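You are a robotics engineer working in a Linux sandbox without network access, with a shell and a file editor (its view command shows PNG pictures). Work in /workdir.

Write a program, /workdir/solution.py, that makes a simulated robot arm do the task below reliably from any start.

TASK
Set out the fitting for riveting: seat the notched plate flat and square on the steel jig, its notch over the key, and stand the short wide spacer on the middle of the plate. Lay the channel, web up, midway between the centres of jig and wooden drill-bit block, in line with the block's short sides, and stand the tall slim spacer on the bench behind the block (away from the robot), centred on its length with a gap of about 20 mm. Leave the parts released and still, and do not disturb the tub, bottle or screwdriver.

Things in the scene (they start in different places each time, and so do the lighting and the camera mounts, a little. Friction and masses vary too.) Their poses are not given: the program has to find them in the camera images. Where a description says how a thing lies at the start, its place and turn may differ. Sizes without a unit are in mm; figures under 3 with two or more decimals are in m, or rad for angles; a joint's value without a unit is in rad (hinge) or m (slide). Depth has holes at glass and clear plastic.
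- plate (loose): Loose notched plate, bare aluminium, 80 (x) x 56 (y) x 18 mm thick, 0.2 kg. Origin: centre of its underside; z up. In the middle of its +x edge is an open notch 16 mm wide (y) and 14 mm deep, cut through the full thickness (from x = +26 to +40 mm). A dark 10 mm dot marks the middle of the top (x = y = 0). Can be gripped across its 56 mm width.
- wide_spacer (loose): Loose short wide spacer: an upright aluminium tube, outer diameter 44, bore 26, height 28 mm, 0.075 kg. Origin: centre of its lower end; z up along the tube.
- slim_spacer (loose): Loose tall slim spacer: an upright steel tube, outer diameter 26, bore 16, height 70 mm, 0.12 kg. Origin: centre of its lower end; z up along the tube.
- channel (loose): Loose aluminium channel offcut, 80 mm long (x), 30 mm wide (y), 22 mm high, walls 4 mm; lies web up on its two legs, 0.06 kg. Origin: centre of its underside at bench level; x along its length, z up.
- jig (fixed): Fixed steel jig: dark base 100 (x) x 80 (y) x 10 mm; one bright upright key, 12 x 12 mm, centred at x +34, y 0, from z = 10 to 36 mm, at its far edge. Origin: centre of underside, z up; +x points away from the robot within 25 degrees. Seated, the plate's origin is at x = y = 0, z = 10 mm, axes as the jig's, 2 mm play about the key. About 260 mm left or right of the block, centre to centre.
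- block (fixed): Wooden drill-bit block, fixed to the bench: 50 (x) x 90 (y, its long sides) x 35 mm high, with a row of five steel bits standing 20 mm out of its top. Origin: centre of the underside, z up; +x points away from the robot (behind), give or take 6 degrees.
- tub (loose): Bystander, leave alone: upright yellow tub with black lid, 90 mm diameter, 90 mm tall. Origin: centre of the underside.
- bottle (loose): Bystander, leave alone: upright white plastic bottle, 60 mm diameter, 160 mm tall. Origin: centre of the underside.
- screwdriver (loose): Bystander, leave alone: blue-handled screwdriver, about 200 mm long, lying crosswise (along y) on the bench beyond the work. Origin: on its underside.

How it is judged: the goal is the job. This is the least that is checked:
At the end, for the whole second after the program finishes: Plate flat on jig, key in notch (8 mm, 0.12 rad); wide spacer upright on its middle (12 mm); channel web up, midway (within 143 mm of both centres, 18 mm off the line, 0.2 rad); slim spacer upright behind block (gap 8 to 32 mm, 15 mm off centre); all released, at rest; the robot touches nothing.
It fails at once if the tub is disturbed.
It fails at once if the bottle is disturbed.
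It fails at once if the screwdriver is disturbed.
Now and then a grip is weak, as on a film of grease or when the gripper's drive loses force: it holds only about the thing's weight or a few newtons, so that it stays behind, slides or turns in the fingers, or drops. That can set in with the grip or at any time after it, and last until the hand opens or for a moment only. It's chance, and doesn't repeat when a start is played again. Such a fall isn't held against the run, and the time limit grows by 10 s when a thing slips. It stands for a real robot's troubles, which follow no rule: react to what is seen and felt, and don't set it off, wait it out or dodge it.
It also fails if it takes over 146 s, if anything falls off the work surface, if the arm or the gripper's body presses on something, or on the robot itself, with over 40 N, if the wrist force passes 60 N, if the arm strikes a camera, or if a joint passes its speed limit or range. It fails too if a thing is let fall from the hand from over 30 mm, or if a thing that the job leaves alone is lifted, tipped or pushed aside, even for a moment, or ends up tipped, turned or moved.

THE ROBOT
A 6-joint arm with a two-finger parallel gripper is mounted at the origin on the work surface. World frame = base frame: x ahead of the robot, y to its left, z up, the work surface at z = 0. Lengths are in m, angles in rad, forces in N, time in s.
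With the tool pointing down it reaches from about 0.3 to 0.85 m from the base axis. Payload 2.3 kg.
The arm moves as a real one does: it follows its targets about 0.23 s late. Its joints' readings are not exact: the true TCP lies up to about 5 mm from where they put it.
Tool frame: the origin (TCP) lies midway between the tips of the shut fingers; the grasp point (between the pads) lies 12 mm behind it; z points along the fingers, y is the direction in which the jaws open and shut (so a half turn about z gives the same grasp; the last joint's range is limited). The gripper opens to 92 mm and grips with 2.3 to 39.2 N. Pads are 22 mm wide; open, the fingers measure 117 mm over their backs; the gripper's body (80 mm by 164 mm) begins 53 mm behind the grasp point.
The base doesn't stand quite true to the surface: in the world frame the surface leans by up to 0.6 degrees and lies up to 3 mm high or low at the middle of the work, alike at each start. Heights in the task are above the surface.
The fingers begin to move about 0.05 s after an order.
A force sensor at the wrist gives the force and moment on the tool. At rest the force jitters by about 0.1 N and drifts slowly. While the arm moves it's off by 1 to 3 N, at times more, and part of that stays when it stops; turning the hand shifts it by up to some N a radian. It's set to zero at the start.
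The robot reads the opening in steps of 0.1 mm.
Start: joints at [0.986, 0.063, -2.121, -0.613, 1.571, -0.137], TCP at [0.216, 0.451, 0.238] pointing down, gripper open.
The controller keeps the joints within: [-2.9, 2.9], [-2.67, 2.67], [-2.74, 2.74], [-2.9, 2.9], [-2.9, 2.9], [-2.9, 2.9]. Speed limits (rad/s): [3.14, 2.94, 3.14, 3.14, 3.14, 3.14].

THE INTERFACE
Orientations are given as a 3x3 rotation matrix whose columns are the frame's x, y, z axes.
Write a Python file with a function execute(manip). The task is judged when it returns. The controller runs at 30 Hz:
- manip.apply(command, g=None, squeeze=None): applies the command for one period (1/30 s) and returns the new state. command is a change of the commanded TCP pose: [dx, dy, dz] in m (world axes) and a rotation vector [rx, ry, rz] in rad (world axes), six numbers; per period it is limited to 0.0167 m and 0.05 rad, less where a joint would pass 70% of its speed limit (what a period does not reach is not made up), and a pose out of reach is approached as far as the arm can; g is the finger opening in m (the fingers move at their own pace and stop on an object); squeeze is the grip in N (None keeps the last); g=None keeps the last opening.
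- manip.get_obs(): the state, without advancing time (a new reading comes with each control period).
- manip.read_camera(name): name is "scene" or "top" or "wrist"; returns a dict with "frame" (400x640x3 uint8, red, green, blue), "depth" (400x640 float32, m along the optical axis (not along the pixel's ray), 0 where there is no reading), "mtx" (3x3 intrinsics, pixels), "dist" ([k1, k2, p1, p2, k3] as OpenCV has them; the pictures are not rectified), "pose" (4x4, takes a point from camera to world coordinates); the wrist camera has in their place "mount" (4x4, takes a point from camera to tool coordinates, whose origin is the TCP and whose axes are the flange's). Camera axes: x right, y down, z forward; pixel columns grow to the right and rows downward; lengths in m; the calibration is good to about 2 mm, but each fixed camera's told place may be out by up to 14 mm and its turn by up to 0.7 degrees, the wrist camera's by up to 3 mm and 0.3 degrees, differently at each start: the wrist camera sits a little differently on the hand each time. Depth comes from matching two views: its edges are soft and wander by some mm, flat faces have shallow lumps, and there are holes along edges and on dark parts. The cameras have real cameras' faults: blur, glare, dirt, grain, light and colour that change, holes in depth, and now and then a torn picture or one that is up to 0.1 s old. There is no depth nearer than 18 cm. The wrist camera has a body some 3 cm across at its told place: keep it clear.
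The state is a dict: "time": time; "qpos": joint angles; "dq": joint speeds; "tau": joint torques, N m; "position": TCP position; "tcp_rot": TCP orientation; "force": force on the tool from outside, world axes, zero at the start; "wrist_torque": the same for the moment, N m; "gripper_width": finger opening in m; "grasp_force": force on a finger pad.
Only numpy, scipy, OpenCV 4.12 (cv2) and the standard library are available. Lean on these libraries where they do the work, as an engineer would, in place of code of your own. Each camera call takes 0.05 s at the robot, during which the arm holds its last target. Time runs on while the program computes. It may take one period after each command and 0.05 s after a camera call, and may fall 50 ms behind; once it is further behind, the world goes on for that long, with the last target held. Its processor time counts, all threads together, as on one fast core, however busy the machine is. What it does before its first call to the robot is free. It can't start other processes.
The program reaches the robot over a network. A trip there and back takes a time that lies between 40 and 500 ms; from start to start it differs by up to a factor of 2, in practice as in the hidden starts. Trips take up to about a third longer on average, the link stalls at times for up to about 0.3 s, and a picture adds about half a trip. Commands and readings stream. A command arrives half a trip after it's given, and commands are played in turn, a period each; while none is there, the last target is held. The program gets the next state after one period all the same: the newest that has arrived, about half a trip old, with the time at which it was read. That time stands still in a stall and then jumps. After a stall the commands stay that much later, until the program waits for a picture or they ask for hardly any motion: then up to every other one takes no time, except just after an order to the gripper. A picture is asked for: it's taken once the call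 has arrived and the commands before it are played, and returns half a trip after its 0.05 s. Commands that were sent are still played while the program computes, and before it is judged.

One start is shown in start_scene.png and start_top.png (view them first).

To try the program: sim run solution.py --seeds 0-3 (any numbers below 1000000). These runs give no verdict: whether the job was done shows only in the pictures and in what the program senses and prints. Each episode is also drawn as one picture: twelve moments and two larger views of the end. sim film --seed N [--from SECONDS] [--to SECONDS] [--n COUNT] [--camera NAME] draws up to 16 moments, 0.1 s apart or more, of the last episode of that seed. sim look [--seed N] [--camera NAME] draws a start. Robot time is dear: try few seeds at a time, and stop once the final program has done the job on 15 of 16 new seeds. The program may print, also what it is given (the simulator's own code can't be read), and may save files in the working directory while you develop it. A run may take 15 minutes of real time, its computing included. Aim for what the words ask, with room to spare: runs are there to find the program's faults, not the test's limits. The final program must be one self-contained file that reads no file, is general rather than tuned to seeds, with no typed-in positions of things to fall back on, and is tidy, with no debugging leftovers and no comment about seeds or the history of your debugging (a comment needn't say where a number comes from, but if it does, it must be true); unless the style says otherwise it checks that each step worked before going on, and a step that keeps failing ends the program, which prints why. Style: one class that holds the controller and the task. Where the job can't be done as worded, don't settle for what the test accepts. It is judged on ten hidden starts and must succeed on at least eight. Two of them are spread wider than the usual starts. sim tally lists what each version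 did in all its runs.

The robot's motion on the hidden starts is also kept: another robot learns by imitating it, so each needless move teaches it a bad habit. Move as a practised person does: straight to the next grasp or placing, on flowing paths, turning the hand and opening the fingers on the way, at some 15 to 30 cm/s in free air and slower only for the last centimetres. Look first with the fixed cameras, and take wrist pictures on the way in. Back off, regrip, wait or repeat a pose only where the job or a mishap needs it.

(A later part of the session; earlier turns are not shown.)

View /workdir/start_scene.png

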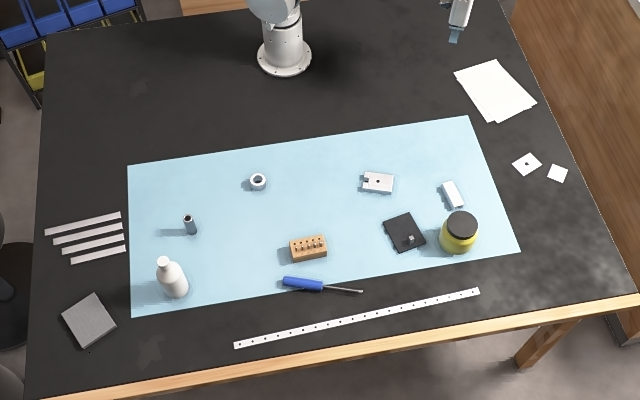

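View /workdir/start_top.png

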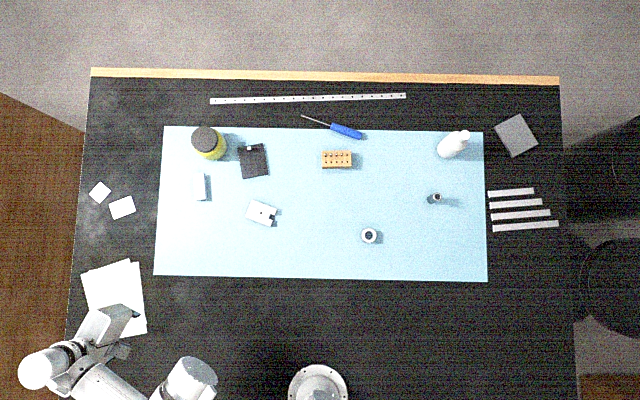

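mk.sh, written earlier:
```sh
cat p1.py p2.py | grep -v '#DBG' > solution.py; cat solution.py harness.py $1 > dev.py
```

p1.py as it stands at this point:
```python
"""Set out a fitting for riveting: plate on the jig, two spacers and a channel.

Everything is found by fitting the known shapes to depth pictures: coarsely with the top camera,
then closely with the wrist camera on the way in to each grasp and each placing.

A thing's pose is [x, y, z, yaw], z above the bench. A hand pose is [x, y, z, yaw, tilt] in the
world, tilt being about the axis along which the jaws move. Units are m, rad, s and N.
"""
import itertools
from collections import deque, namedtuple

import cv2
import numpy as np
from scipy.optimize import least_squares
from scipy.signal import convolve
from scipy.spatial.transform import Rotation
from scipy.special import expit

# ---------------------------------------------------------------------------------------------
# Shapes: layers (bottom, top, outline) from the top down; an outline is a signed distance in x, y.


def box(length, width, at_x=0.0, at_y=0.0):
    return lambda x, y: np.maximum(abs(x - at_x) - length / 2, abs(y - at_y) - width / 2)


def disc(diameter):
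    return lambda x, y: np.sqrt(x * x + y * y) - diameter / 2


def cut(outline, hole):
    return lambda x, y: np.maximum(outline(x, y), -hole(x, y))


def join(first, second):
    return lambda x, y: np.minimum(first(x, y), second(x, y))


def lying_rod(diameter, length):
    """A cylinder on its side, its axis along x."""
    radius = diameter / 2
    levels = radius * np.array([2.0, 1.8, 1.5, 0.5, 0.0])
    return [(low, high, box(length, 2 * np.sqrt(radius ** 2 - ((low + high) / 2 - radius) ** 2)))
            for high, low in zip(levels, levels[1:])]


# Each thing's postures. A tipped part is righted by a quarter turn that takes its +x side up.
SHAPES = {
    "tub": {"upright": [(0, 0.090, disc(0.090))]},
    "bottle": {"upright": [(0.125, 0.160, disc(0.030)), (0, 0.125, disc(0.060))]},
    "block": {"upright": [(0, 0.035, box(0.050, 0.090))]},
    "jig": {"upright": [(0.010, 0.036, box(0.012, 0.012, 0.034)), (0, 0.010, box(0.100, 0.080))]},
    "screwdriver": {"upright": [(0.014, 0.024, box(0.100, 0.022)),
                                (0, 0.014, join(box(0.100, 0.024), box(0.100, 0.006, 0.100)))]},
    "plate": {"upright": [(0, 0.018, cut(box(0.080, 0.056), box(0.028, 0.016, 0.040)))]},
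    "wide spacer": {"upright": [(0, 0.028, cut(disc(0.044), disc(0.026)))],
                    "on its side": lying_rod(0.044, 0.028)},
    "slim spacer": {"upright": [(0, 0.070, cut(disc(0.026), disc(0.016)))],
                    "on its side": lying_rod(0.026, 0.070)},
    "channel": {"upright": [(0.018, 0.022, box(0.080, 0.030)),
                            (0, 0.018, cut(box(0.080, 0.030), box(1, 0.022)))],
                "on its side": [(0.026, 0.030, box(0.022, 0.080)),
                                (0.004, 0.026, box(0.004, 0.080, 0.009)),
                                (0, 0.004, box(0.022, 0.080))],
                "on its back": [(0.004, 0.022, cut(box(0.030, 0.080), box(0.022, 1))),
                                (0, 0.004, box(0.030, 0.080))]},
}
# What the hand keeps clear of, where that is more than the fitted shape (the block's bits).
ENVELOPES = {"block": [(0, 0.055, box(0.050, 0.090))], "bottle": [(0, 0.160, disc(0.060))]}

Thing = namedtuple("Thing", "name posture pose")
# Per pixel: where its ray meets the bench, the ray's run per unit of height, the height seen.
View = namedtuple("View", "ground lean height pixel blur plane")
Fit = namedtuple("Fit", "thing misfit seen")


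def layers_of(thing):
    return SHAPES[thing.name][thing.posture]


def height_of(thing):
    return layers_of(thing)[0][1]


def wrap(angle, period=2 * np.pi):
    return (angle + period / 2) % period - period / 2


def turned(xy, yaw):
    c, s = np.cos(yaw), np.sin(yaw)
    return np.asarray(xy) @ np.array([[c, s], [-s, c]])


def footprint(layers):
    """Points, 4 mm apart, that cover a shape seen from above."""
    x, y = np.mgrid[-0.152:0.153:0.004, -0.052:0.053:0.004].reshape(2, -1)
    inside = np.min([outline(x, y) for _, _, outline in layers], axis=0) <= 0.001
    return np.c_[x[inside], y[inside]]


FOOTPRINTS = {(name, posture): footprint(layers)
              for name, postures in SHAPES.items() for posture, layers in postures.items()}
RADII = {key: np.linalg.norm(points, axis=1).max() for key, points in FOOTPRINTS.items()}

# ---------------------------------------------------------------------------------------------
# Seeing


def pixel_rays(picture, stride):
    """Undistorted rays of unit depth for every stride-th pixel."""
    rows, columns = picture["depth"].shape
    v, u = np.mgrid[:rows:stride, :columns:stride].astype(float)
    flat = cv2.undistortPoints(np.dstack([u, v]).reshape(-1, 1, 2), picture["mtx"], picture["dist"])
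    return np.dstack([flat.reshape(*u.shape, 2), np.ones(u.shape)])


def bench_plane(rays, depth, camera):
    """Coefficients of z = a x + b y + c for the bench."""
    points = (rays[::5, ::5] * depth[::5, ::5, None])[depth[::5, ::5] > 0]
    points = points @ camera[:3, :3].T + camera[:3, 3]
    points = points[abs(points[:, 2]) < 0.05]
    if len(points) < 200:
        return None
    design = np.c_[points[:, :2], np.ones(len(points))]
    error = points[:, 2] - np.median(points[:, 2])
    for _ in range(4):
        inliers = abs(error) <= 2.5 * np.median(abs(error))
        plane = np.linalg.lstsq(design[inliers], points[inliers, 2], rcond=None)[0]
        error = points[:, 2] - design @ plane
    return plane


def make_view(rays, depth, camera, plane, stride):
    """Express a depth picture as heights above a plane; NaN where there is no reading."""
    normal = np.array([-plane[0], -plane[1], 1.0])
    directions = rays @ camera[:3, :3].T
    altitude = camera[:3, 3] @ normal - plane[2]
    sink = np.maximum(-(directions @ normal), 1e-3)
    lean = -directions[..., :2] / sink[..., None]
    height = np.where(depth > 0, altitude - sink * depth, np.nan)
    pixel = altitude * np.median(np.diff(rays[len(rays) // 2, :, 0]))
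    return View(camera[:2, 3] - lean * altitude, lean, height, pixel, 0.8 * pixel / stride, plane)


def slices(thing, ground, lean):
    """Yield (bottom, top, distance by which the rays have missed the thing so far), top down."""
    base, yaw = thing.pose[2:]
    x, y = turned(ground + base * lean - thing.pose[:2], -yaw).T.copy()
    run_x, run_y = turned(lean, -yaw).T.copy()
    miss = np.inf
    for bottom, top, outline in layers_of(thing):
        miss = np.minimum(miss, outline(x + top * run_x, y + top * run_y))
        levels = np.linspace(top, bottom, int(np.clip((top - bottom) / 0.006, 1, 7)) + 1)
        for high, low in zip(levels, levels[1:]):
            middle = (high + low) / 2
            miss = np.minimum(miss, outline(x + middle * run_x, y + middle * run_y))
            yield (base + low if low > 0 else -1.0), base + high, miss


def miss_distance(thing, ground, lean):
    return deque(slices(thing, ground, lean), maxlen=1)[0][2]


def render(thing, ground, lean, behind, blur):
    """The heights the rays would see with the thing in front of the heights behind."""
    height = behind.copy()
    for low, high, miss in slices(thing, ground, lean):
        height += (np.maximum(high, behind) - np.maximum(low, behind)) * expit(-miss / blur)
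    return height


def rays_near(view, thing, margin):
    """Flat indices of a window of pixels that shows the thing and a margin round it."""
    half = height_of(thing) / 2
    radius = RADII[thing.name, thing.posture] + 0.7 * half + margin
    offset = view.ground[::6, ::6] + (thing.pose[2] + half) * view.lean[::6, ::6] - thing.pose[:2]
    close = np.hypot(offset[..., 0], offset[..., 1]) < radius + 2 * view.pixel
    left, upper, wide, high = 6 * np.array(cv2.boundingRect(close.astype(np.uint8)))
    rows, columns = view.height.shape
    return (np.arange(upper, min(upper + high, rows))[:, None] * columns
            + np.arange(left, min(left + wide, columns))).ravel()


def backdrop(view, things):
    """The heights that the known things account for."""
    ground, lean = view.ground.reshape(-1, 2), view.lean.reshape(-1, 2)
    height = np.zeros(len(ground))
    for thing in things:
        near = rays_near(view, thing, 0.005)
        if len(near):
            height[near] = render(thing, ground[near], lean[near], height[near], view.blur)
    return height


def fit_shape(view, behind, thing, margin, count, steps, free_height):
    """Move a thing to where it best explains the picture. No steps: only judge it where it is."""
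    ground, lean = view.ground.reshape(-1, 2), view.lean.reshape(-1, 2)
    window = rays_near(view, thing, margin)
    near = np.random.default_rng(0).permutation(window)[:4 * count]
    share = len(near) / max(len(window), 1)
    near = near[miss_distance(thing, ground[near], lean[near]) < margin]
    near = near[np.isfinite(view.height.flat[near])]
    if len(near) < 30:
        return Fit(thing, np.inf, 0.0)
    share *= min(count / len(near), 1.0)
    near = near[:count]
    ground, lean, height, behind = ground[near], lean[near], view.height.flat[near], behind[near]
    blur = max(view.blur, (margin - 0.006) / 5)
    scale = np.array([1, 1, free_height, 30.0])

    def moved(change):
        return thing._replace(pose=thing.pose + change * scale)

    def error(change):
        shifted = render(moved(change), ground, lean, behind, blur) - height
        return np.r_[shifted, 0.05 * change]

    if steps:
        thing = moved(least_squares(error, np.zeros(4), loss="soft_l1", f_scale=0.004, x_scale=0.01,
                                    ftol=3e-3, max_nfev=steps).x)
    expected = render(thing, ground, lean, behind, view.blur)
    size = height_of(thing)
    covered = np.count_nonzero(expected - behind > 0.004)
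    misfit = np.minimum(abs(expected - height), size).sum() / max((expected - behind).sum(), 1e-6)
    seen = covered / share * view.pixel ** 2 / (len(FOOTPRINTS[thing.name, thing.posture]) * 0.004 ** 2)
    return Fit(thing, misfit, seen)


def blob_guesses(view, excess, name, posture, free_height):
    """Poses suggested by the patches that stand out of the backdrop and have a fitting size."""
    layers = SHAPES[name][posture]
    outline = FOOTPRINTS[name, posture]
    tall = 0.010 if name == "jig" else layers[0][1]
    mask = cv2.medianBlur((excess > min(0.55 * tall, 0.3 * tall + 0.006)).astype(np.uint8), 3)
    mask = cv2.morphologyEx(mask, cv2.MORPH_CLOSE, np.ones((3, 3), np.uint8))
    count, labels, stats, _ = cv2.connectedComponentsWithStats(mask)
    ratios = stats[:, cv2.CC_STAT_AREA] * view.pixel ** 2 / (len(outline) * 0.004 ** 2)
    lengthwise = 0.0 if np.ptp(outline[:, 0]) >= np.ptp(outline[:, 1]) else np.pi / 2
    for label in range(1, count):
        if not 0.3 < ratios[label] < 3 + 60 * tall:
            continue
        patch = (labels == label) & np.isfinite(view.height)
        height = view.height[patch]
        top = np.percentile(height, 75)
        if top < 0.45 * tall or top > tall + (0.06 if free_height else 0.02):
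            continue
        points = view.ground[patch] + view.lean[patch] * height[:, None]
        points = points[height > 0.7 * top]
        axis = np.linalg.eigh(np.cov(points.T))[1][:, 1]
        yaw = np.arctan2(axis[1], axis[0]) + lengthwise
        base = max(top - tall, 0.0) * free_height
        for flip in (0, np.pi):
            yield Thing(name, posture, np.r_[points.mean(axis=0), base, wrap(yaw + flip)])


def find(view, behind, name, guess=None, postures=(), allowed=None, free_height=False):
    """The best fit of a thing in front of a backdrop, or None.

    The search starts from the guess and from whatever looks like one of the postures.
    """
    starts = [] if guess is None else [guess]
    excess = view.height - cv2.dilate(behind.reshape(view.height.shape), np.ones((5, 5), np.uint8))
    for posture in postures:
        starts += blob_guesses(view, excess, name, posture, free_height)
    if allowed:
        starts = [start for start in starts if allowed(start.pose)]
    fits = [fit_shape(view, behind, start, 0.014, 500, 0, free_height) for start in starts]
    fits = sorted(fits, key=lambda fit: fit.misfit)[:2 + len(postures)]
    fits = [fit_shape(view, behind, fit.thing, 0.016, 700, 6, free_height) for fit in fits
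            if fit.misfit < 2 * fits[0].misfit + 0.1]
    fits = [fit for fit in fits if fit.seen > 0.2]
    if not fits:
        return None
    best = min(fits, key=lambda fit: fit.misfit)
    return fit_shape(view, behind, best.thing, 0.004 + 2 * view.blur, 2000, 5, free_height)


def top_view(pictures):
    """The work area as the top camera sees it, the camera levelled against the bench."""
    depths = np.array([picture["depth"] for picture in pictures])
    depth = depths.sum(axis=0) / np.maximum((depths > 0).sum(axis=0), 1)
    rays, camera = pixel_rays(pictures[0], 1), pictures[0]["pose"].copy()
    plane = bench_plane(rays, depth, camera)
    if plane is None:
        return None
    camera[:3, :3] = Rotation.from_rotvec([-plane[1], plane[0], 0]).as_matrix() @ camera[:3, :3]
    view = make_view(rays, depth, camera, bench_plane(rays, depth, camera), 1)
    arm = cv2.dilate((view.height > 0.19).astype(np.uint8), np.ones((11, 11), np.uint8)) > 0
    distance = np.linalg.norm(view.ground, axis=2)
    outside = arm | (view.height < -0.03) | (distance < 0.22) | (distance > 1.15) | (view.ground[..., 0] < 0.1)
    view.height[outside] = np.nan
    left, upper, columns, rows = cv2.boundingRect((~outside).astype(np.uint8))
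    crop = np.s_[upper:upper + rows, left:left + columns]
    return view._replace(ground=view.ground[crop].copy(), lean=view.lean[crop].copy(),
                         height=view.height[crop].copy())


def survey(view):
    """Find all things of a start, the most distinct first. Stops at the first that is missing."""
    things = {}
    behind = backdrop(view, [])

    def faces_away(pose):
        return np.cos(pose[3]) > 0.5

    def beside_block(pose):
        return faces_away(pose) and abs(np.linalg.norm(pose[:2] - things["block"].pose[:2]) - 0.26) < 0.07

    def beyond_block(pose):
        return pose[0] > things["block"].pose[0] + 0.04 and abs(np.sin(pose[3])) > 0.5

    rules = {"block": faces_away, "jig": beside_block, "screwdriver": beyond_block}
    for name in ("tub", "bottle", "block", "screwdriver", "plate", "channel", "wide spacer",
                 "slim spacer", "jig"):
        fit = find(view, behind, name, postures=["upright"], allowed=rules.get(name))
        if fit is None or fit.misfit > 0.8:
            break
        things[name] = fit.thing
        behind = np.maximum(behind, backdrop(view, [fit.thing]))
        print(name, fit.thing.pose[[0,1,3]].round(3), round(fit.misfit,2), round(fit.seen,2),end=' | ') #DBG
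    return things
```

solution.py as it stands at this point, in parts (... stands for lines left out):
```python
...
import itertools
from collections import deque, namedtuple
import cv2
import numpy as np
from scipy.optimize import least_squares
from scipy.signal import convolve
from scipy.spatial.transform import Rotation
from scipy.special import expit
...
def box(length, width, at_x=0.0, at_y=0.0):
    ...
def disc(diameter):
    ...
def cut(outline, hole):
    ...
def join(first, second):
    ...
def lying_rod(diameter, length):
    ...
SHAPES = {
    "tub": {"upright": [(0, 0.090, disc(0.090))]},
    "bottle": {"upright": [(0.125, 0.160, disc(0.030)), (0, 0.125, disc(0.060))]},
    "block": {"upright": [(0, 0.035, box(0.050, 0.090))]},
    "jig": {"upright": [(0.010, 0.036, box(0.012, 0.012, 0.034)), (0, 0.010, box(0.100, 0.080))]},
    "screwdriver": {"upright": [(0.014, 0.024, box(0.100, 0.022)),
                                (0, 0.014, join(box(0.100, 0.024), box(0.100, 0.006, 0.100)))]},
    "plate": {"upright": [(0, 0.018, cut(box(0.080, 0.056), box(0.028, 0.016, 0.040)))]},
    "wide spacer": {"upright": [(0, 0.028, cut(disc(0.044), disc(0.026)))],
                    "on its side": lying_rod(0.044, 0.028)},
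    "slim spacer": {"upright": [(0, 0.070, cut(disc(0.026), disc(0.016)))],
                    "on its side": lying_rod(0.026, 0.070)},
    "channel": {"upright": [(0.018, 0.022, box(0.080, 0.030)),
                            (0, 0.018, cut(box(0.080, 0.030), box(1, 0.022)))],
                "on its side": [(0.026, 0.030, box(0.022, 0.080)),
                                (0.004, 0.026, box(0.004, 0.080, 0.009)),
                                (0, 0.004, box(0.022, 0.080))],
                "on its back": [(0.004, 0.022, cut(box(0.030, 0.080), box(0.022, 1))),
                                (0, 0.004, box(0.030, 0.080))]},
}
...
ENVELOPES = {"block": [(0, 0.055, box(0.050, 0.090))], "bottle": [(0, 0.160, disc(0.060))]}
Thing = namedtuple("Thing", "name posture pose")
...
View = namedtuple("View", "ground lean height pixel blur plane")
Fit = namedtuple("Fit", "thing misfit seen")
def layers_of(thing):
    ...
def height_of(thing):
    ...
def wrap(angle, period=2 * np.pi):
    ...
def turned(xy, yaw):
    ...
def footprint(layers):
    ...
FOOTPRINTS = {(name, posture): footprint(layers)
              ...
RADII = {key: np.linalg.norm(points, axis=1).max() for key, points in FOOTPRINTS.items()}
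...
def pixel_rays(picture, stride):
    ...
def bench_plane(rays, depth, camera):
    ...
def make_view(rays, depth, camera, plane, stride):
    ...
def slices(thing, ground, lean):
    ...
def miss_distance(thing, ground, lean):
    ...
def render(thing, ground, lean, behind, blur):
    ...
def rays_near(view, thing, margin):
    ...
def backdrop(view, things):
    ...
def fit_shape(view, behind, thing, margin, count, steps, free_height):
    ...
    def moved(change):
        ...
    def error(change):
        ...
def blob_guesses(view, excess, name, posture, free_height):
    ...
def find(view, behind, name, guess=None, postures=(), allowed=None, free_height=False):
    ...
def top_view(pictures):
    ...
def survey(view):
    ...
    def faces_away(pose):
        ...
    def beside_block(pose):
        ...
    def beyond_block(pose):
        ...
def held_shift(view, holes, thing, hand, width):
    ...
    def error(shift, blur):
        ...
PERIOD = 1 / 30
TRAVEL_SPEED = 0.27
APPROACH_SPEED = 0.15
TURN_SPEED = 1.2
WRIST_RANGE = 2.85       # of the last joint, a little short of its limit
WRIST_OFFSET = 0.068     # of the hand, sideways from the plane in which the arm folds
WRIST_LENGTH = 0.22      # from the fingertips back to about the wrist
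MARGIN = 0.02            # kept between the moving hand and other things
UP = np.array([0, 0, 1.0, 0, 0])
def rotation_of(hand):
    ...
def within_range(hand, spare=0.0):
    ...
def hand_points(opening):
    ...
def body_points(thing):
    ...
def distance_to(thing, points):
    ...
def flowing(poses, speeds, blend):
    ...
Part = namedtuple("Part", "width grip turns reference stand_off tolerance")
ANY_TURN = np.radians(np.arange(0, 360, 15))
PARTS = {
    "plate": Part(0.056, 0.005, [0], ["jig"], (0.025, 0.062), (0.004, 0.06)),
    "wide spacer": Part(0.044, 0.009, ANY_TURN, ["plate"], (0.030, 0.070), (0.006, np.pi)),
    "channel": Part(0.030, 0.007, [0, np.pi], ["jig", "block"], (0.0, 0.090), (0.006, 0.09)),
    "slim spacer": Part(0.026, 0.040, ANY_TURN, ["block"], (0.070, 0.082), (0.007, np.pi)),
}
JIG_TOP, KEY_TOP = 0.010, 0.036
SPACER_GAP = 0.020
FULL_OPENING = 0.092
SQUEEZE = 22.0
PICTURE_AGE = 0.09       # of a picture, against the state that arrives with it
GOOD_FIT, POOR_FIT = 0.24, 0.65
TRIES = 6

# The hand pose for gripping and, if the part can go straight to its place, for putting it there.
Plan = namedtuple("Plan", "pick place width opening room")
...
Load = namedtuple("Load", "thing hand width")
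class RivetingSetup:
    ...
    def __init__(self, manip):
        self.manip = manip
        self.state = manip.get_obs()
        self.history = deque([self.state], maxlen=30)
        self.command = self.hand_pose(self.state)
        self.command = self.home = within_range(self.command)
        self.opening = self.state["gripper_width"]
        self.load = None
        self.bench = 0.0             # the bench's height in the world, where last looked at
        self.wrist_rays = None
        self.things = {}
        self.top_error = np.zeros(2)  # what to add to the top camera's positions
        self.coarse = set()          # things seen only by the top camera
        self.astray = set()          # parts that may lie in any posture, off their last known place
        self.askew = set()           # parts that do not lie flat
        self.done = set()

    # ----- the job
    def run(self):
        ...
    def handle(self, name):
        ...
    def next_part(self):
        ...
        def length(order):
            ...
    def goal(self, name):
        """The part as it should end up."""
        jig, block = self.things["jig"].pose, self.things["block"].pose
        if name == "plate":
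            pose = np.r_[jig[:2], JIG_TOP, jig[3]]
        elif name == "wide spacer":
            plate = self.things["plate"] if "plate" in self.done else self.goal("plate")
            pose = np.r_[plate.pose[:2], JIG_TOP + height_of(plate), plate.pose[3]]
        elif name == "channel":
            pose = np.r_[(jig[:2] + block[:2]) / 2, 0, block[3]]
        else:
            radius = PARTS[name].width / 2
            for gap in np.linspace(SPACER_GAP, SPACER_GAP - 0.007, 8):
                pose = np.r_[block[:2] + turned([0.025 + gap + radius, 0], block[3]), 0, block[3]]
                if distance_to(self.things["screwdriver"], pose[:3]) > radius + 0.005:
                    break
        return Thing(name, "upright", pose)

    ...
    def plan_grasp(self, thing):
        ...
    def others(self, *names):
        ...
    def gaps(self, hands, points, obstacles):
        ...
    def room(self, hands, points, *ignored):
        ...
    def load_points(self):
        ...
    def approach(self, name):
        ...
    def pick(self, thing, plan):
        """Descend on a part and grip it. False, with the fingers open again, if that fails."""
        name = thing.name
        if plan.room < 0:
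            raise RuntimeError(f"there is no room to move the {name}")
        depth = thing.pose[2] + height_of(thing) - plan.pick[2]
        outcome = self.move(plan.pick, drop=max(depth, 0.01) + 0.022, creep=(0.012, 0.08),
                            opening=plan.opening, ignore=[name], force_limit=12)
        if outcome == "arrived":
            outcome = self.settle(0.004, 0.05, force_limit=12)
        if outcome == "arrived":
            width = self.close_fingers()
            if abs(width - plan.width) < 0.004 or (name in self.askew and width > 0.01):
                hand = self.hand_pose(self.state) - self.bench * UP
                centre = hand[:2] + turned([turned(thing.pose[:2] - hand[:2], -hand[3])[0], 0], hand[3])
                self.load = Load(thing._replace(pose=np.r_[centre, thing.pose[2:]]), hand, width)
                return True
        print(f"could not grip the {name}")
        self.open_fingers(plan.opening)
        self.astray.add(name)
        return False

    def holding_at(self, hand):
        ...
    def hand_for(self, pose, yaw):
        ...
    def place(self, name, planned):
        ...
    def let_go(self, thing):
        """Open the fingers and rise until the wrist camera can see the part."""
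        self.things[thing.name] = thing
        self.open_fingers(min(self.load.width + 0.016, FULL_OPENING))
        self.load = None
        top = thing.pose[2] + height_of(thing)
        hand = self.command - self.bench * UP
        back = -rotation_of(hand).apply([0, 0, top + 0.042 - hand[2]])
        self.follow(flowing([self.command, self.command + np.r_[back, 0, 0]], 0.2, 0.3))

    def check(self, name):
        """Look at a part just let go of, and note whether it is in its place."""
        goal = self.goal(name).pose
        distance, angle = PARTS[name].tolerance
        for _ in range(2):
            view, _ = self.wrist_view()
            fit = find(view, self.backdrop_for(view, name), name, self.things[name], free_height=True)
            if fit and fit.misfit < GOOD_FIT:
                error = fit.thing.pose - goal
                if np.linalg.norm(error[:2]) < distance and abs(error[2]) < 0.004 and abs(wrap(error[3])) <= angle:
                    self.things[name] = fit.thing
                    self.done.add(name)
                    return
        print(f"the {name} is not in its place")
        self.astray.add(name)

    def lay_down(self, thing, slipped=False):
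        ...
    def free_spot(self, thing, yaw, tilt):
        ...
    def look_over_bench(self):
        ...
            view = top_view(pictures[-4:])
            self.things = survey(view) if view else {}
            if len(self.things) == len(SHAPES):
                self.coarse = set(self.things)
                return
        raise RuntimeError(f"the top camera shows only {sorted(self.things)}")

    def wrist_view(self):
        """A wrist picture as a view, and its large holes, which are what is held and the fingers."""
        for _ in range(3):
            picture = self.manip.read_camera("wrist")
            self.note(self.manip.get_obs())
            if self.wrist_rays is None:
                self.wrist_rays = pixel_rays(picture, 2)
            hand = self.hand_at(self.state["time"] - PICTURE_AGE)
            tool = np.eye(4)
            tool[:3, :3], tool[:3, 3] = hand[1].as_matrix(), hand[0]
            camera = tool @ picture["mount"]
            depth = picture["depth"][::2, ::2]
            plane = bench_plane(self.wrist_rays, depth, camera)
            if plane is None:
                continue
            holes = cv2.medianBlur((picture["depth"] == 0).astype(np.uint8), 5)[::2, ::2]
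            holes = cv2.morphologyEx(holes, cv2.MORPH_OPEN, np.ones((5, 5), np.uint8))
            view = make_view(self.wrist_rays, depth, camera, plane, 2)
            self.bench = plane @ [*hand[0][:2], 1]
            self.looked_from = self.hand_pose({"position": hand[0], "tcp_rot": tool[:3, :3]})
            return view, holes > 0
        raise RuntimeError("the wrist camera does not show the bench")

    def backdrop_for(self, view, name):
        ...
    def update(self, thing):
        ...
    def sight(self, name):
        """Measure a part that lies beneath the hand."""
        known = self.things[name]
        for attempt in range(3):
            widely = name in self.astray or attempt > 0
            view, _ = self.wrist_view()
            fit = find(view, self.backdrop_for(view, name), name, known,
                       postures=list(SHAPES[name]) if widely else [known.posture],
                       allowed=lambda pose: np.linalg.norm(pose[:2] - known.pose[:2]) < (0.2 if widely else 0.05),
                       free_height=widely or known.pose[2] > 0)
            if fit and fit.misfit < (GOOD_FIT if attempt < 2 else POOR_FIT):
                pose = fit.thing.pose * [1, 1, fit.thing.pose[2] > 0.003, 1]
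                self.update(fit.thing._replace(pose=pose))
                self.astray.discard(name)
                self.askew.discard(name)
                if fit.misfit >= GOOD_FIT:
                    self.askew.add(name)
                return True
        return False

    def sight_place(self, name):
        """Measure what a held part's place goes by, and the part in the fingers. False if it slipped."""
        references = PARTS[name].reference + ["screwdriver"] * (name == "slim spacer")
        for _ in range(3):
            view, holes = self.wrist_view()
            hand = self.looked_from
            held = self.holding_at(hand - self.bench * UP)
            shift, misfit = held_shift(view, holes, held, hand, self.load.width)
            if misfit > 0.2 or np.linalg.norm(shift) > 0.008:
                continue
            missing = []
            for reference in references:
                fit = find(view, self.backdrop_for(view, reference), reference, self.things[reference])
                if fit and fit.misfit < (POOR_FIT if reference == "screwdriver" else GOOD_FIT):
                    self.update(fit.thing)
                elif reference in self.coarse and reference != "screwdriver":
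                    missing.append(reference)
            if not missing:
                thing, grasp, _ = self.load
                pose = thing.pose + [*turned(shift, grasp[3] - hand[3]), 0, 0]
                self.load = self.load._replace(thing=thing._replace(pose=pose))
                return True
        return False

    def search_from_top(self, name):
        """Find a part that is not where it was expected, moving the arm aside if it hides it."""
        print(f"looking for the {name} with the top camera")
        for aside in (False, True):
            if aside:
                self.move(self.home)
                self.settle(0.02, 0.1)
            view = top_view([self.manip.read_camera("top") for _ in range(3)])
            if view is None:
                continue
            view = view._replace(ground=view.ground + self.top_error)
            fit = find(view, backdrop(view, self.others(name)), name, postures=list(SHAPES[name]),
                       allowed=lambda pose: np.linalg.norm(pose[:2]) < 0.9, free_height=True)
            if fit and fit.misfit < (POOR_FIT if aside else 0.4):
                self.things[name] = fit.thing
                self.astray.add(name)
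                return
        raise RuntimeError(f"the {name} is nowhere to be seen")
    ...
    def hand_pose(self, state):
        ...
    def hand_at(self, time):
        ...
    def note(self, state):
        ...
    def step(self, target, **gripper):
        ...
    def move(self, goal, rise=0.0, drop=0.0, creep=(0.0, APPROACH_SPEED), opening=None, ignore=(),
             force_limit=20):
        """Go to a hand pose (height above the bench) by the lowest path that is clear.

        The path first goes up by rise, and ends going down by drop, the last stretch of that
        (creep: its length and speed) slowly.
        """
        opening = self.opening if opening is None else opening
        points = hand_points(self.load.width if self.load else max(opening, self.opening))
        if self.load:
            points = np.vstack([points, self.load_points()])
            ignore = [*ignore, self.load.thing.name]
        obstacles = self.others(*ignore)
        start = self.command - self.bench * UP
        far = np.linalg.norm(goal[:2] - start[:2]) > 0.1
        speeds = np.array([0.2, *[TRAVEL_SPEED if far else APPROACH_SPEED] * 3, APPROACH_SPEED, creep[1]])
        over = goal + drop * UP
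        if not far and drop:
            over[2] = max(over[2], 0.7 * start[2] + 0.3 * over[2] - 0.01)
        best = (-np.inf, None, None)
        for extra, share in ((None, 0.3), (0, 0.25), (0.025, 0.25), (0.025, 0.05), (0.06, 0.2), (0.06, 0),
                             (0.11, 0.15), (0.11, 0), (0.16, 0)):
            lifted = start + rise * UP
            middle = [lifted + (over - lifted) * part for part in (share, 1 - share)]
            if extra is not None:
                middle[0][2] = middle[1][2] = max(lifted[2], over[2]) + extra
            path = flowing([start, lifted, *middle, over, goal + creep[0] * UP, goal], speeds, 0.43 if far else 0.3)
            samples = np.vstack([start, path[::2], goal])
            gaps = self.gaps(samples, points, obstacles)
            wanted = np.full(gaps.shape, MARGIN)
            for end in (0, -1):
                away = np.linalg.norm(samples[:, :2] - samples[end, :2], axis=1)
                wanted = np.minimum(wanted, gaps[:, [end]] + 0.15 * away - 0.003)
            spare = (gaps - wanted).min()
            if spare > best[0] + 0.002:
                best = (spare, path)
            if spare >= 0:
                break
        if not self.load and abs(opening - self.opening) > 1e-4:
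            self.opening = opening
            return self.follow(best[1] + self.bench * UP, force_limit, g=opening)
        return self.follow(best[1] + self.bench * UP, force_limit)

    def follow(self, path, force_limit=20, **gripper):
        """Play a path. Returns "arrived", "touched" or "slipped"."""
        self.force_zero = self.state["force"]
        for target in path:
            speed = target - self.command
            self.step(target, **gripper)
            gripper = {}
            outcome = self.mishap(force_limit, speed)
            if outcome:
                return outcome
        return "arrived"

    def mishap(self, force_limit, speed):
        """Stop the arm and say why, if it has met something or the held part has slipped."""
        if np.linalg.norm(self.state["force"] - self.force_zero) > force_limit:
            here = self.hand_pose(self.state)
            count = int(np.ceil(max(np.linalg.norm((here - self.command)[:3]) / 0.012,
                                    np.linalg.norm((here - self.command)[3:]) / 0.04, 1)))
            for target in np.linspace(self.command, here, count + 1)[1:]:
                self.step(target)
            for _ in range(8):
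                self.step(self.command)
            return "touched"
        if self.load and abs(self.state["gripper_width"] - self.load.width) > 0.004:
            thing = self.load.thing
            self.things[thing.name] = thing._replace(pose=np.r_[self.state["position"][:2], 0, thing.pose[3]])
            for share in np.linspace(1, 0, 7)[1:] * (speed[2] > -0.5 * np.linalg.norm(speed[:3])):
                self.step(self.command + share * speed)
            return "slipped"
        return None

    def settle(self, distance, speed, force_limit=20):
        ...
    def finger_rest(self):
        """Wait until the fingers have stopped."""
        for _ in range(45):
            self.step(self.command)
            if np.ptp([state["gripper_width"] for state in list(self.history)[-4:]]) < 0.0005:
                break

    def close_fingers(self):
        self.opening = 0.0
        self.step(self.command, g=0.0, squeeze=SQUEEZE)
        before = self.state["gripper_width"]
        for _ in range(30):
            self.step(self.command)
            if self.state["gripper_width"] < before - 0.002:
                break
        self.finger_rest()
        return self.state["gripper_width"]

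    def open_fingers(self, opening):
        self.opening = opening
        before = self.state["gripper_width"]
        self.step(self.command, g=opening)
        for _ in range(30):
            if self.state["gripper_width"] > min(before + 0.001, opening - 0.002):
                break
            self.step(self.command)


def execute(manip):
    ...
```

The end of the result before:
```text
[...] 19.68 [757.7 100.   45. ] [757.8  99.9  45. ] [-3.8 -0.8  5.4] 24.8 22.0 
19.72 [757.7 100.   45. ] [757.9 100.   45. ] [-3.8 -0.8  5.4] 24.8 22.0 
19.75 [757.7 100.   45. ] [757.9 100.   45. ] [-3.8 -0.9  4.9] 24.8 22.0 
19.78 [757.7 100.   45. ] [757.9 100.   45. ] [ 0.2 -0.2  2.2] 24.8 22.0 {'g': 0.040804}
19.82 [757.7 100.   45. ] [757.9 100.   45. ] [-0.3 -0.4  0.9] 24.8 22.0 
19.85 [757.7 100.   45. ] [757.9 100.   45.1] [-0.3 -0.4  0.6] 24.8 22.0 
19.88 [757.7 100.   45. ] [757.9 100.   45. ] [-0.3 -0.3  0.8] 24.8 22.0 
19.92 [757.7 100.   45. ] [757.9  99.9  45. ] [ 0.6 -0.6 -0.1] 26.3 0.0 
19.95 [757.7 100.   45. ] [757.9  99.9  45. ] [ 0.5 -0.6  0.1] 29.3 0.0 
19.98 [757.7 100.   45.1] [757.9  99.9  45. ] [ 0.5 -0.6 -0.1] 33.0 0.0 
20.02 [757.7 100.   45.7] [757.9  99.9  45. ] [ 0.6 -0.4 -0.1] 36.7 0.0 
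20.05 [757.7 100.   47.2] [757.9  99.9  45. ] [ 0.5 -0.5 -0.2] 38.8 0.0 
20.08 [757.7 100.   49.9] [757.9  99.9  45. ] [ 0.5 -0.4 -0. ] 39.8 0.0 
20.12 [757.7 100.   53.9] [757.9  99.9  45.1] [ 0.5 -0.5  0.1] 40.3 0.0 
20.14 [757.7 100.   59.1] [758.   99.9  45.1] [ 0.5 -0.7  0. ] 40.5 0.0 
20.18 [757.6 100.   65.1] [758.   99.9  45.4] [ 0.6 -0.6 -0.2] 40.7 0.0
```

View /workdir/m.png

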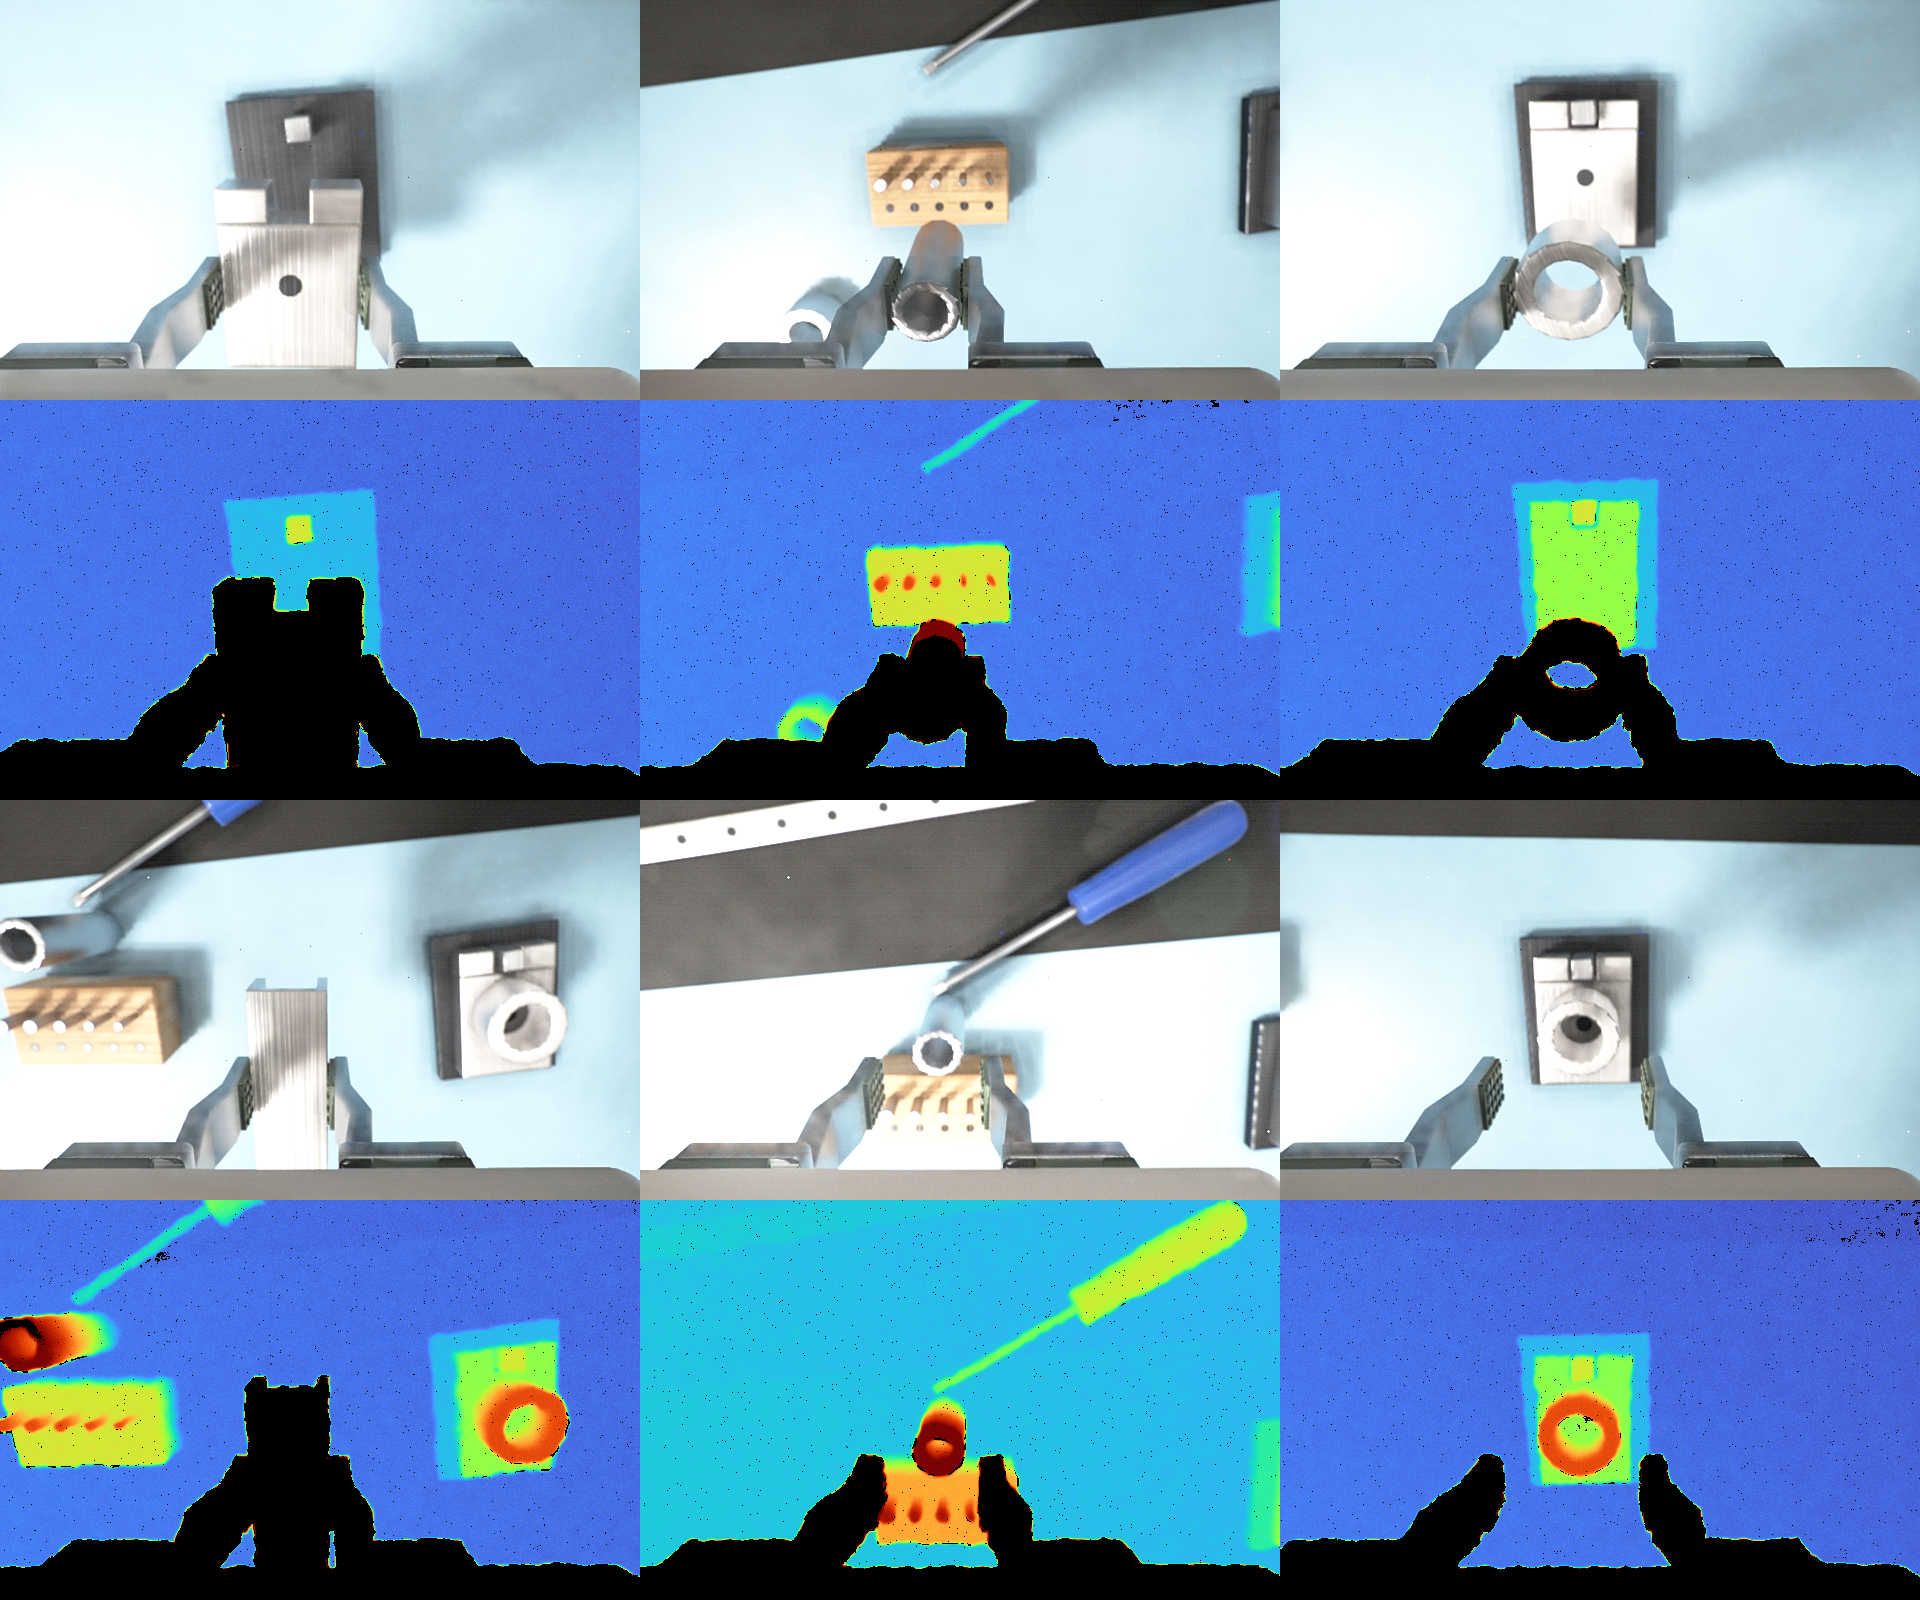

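```bash
cd /workdir; python3 - <<'E'
s=open('p2.py').read()
def R(a,b,n=1):
    global s
    assert s.count(a)>=1,a
    s=s.replace(a,b)
R('''            radius = PARTS[name].width / 2
            for gap in np.linspace(SPACER_GAP, SPACER_GAP - 0.007, 8):
                pose = np.r_[block[:2] + turned([0.025 + gap + radius, 0], block[3]), 0, block[3]]
                if distance_to(self.things["screwdriver"], pose[:3]) > radius + 0.005:
                    break
''','''            pose = np.r_[block[:2] + turned(self.spacer_spot, block[3]), 0, block[3]]
''')
R('''SPACER_GAP = 0.020
''','''SPACER_SPOT = np.array([0.025 + 0.020 + 0.013, 0])   # from the block: half its width, gap, radius
''')
R('''        self.done = set()
''','''        self.done = set()
        self.spacer_spot = SPACER_SPOT
''')
R('''        references = PARTS[name].reference + ["screwdriver"] * (name == "slim spacer")
''','''        references = [other for other in PARTS[name].reference if other != "jig" or "plate" not in self.done]
''')
R('''fit.misfit < (POOR_FIT if reference == "screwdriver" else GOOD_FIT)''','fit.misfit < GOOD_FIT')
R(''' and reference != "screwdriver":''',':')
R('''                self.load = self.load._replace(thing=thing._replace(pose=pose))
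                return True
        return False
''','''                self.load = self.load._replace(thing=thing._replace(pose=pose))
                if name == "slim spacer":
                    self.choose_spacer_spot(view)
                return True
        return False

    def choose_spacer_spot(self, view):
        """Shift the slim spacer's spot by as little as keeps it off whatever lies behind the block."""
        block = self.things["block"].pose
        raised = cv2.medianBlur(((view.height > 0.003) & (view.height < 0.04)).astype(np.uint8), 3) > 0
        points = view.ground[raised] + view.lean[raised] * view.height[raised, None]
        points = turned(points - block[:2], -block[3]) - SPACER_SPOT
        points = points[(points[:, 0] > -0.02) & (np.linalg.norm(points, axis=1) < 0.04)]
        shifts = np.mgrid[-8:6, -8:9].reshape(2, -1).T * 0.001
        room = cdist(shifts, points).min(axis=1, initial=1.0) - PARTS["slim spacer"].width / 2
        best = np.argmin(np.linalg.norm(shifts * [1, 1.5], axis=1) + 5 * np.maximum(0.005 - room, 0))
        if room[best] < 0.002:
            raise RuntimeError("there is no room for the slim spacer behind the block")
        self.spacer_spot = SPACER_SPOT + shifts[best]
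        if shifts[best].any():
            print(f"the slim spacer's spot is shifted by {1000 * shifts[best]} mm to keep it clear")
''')
R('self.settle(0.004, 0.05, force_limit=12)','self.settle(0.008, 0.09, force_limit=12)')
R('''        self.open_fingers(min(self.load.width + 0.016, FULL_OPENING))
        self.load = None
''','''        self.opening = min(self.load.width + 0.016, FULL_OPENING)
        self.load = None
        self.step(self.command, g=self.opening)
''')
R('top + 0.042 - hand[2]','top + 0.05 - hand[2]')
R("0.2, 0.3))","0.2, 0.3), force_limit=np.inf)")
R('''            view, _ = self.wrist_view()
            fit = find(view, self.backdrop_for(view, name), name, self.things[name], free_height=True)
''','''            view, _ = self.wrist_view(at_rest=False)
            fit = find(view, self.backdrop_for(view, name), name, self.things[name], free_height=True)
''')
R('def wrist_view(self):','def wrist_view(self, at_rest=True):')
R('''            self.bench = plane @ [*hand[0][:2], 1]
''','''            if at_rest:
                self.bench = plane @ [*hand[0][:2], 1]
                self.force_zero = self.state["force"]
''')
R('''        self.force_zero = self.state["force"]
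        for target''','''        for target''')
R('''        self.load = None
        self.bench''','''        self.load = None
        self.force_zero = self.state["force"]
        self.bench''')
R('force_limit=20','force_limit=30')
a=s.index('    def close_fingers');b=s.index('    def open_fingers')
s=s[:a]+'''    def close_fingers(self):
        """Close until the fingers grip, or have stopped. Returns their opening."""
        self.opening = 0.0
        before = self.state["gripper_width"]
        self.step(self.command, g=0.0, squeeze=SQUEEZE)
        for _ in range(60):
            self.step(self.command)
            count = 2 if self.state["grasp_force"] > SQUEEZE / 2 else 5
            widths = [state["gripper_width"] for state in self.history][-count:]
            if widths[-1] < before - 0.002 and np.ptp(widths) < 0.0005:
                break
        return self.state["gripper_width"]

'''+s[b:]
open('p2.py','w').write(s)
s=open('p1.py').read()
R('from scipy.spatial.transform','from scipy.spatial.distance import cdist\nfrom scipy.spatial.transform')
open('p1.py','w').write(s)
E
cat > go.sh <<'E'
sh mk.sh $2; sim run dev.py --seeds $1 > last.log; grep -v "drawn" last.log
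python3 - <<'F'
import re,os
for s,k in re.findall(r'seed (\d+): (?:(?!seed \d+:).)*?KEY (\d+)',open('last.log').read(),re.S):
    for e in('txt','pkl'): os.replace(f'data/r{k}.{e}',f'data/r{s}.{e}')
F
E
sh go.sh 2-5
```

```text
seed 2: ran (38.15 s, 0.25 s of it while the program computed)
  peaks (forces smoothed over 0.04 s; joint_speed as a share of its limit): {'wrist_N': 22.07, 'joint_speed': 0.38}
  printed:
    KEY 4262154
    9.38 check slim spacer True err [ 0.5  1.2 -2.7  0. ]
    20.73 check plate True err [-0.5  0.8 -0.5 -0.4]
    27.18 check wide spacer True err [ 0.4  0.  -2.5  0. ]
    36.46 check channel True err [ 0.1  0.1 -0.8  7.8]
seed 3: ran (36.43 s, 0.36 s of it while the program computed)
  peaks (forces smoothed over 0.04 s; joint_speed as a share of its limit): {'wrist_N': 21.38, 'joint_speed': 0.42}
  printed:
    KEY 4383090
    9.78 check plate True err [-0.9  0.6 -0.9 -0.1]
    17.49 check wide spacer True err [ 0.1  0.7 -1.9  0. ]
    27.33 check slim spacer True err [ 1.1  0.2 -1.6  0. ]
    34.78 check channel True err [-0.7  0.4 -1.   4.2]
seed 4: ran (35.03 s, 0.38 s of it while the program computed)
  peaks (forces smoothed over 0.04 s; joint_speed as a share of its limit): {'wrist_N': 8.73, 'joint_speed': 0.47}
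  printed:
    KEY 4103796
    9.12 check channel True err [-0.4  0.2 -0.4  0.6]
    17.31 check plate True err [-1.2  0.3 -0.4  8.4]
    22.52 PRINT the slim spacer's spot is shifted by [-3.  0.] mm to keep it clear
    25.56 check slim spacer True err [ 0.9 -0.3  0.1  0. ]
    33.29 check wide spacer True err [ 0.4  0.  -1.6  0. ]
seed 5: ran (35.58 s, 0.72 s of it while the program computed)
  peaks (forces smoothed over 0.04 s; joint_speed as a share of its limit): {'wrist_N': 10.04, 'joint_speed': 0.3}
  printed:
    KEY 4217276
    10.21 check slim spacer True err [ 0.4  0.3 -1.1 -0. ]
    17.47 check channel True err [-0.6 -0.3 -0.6  9.9]
    27.63 check plate True err [-0.5  1.  -0.4 -3.6]
    33.84 check wide spacer True err [-0.1  0.8 -1.5  0. ]
4 run
```

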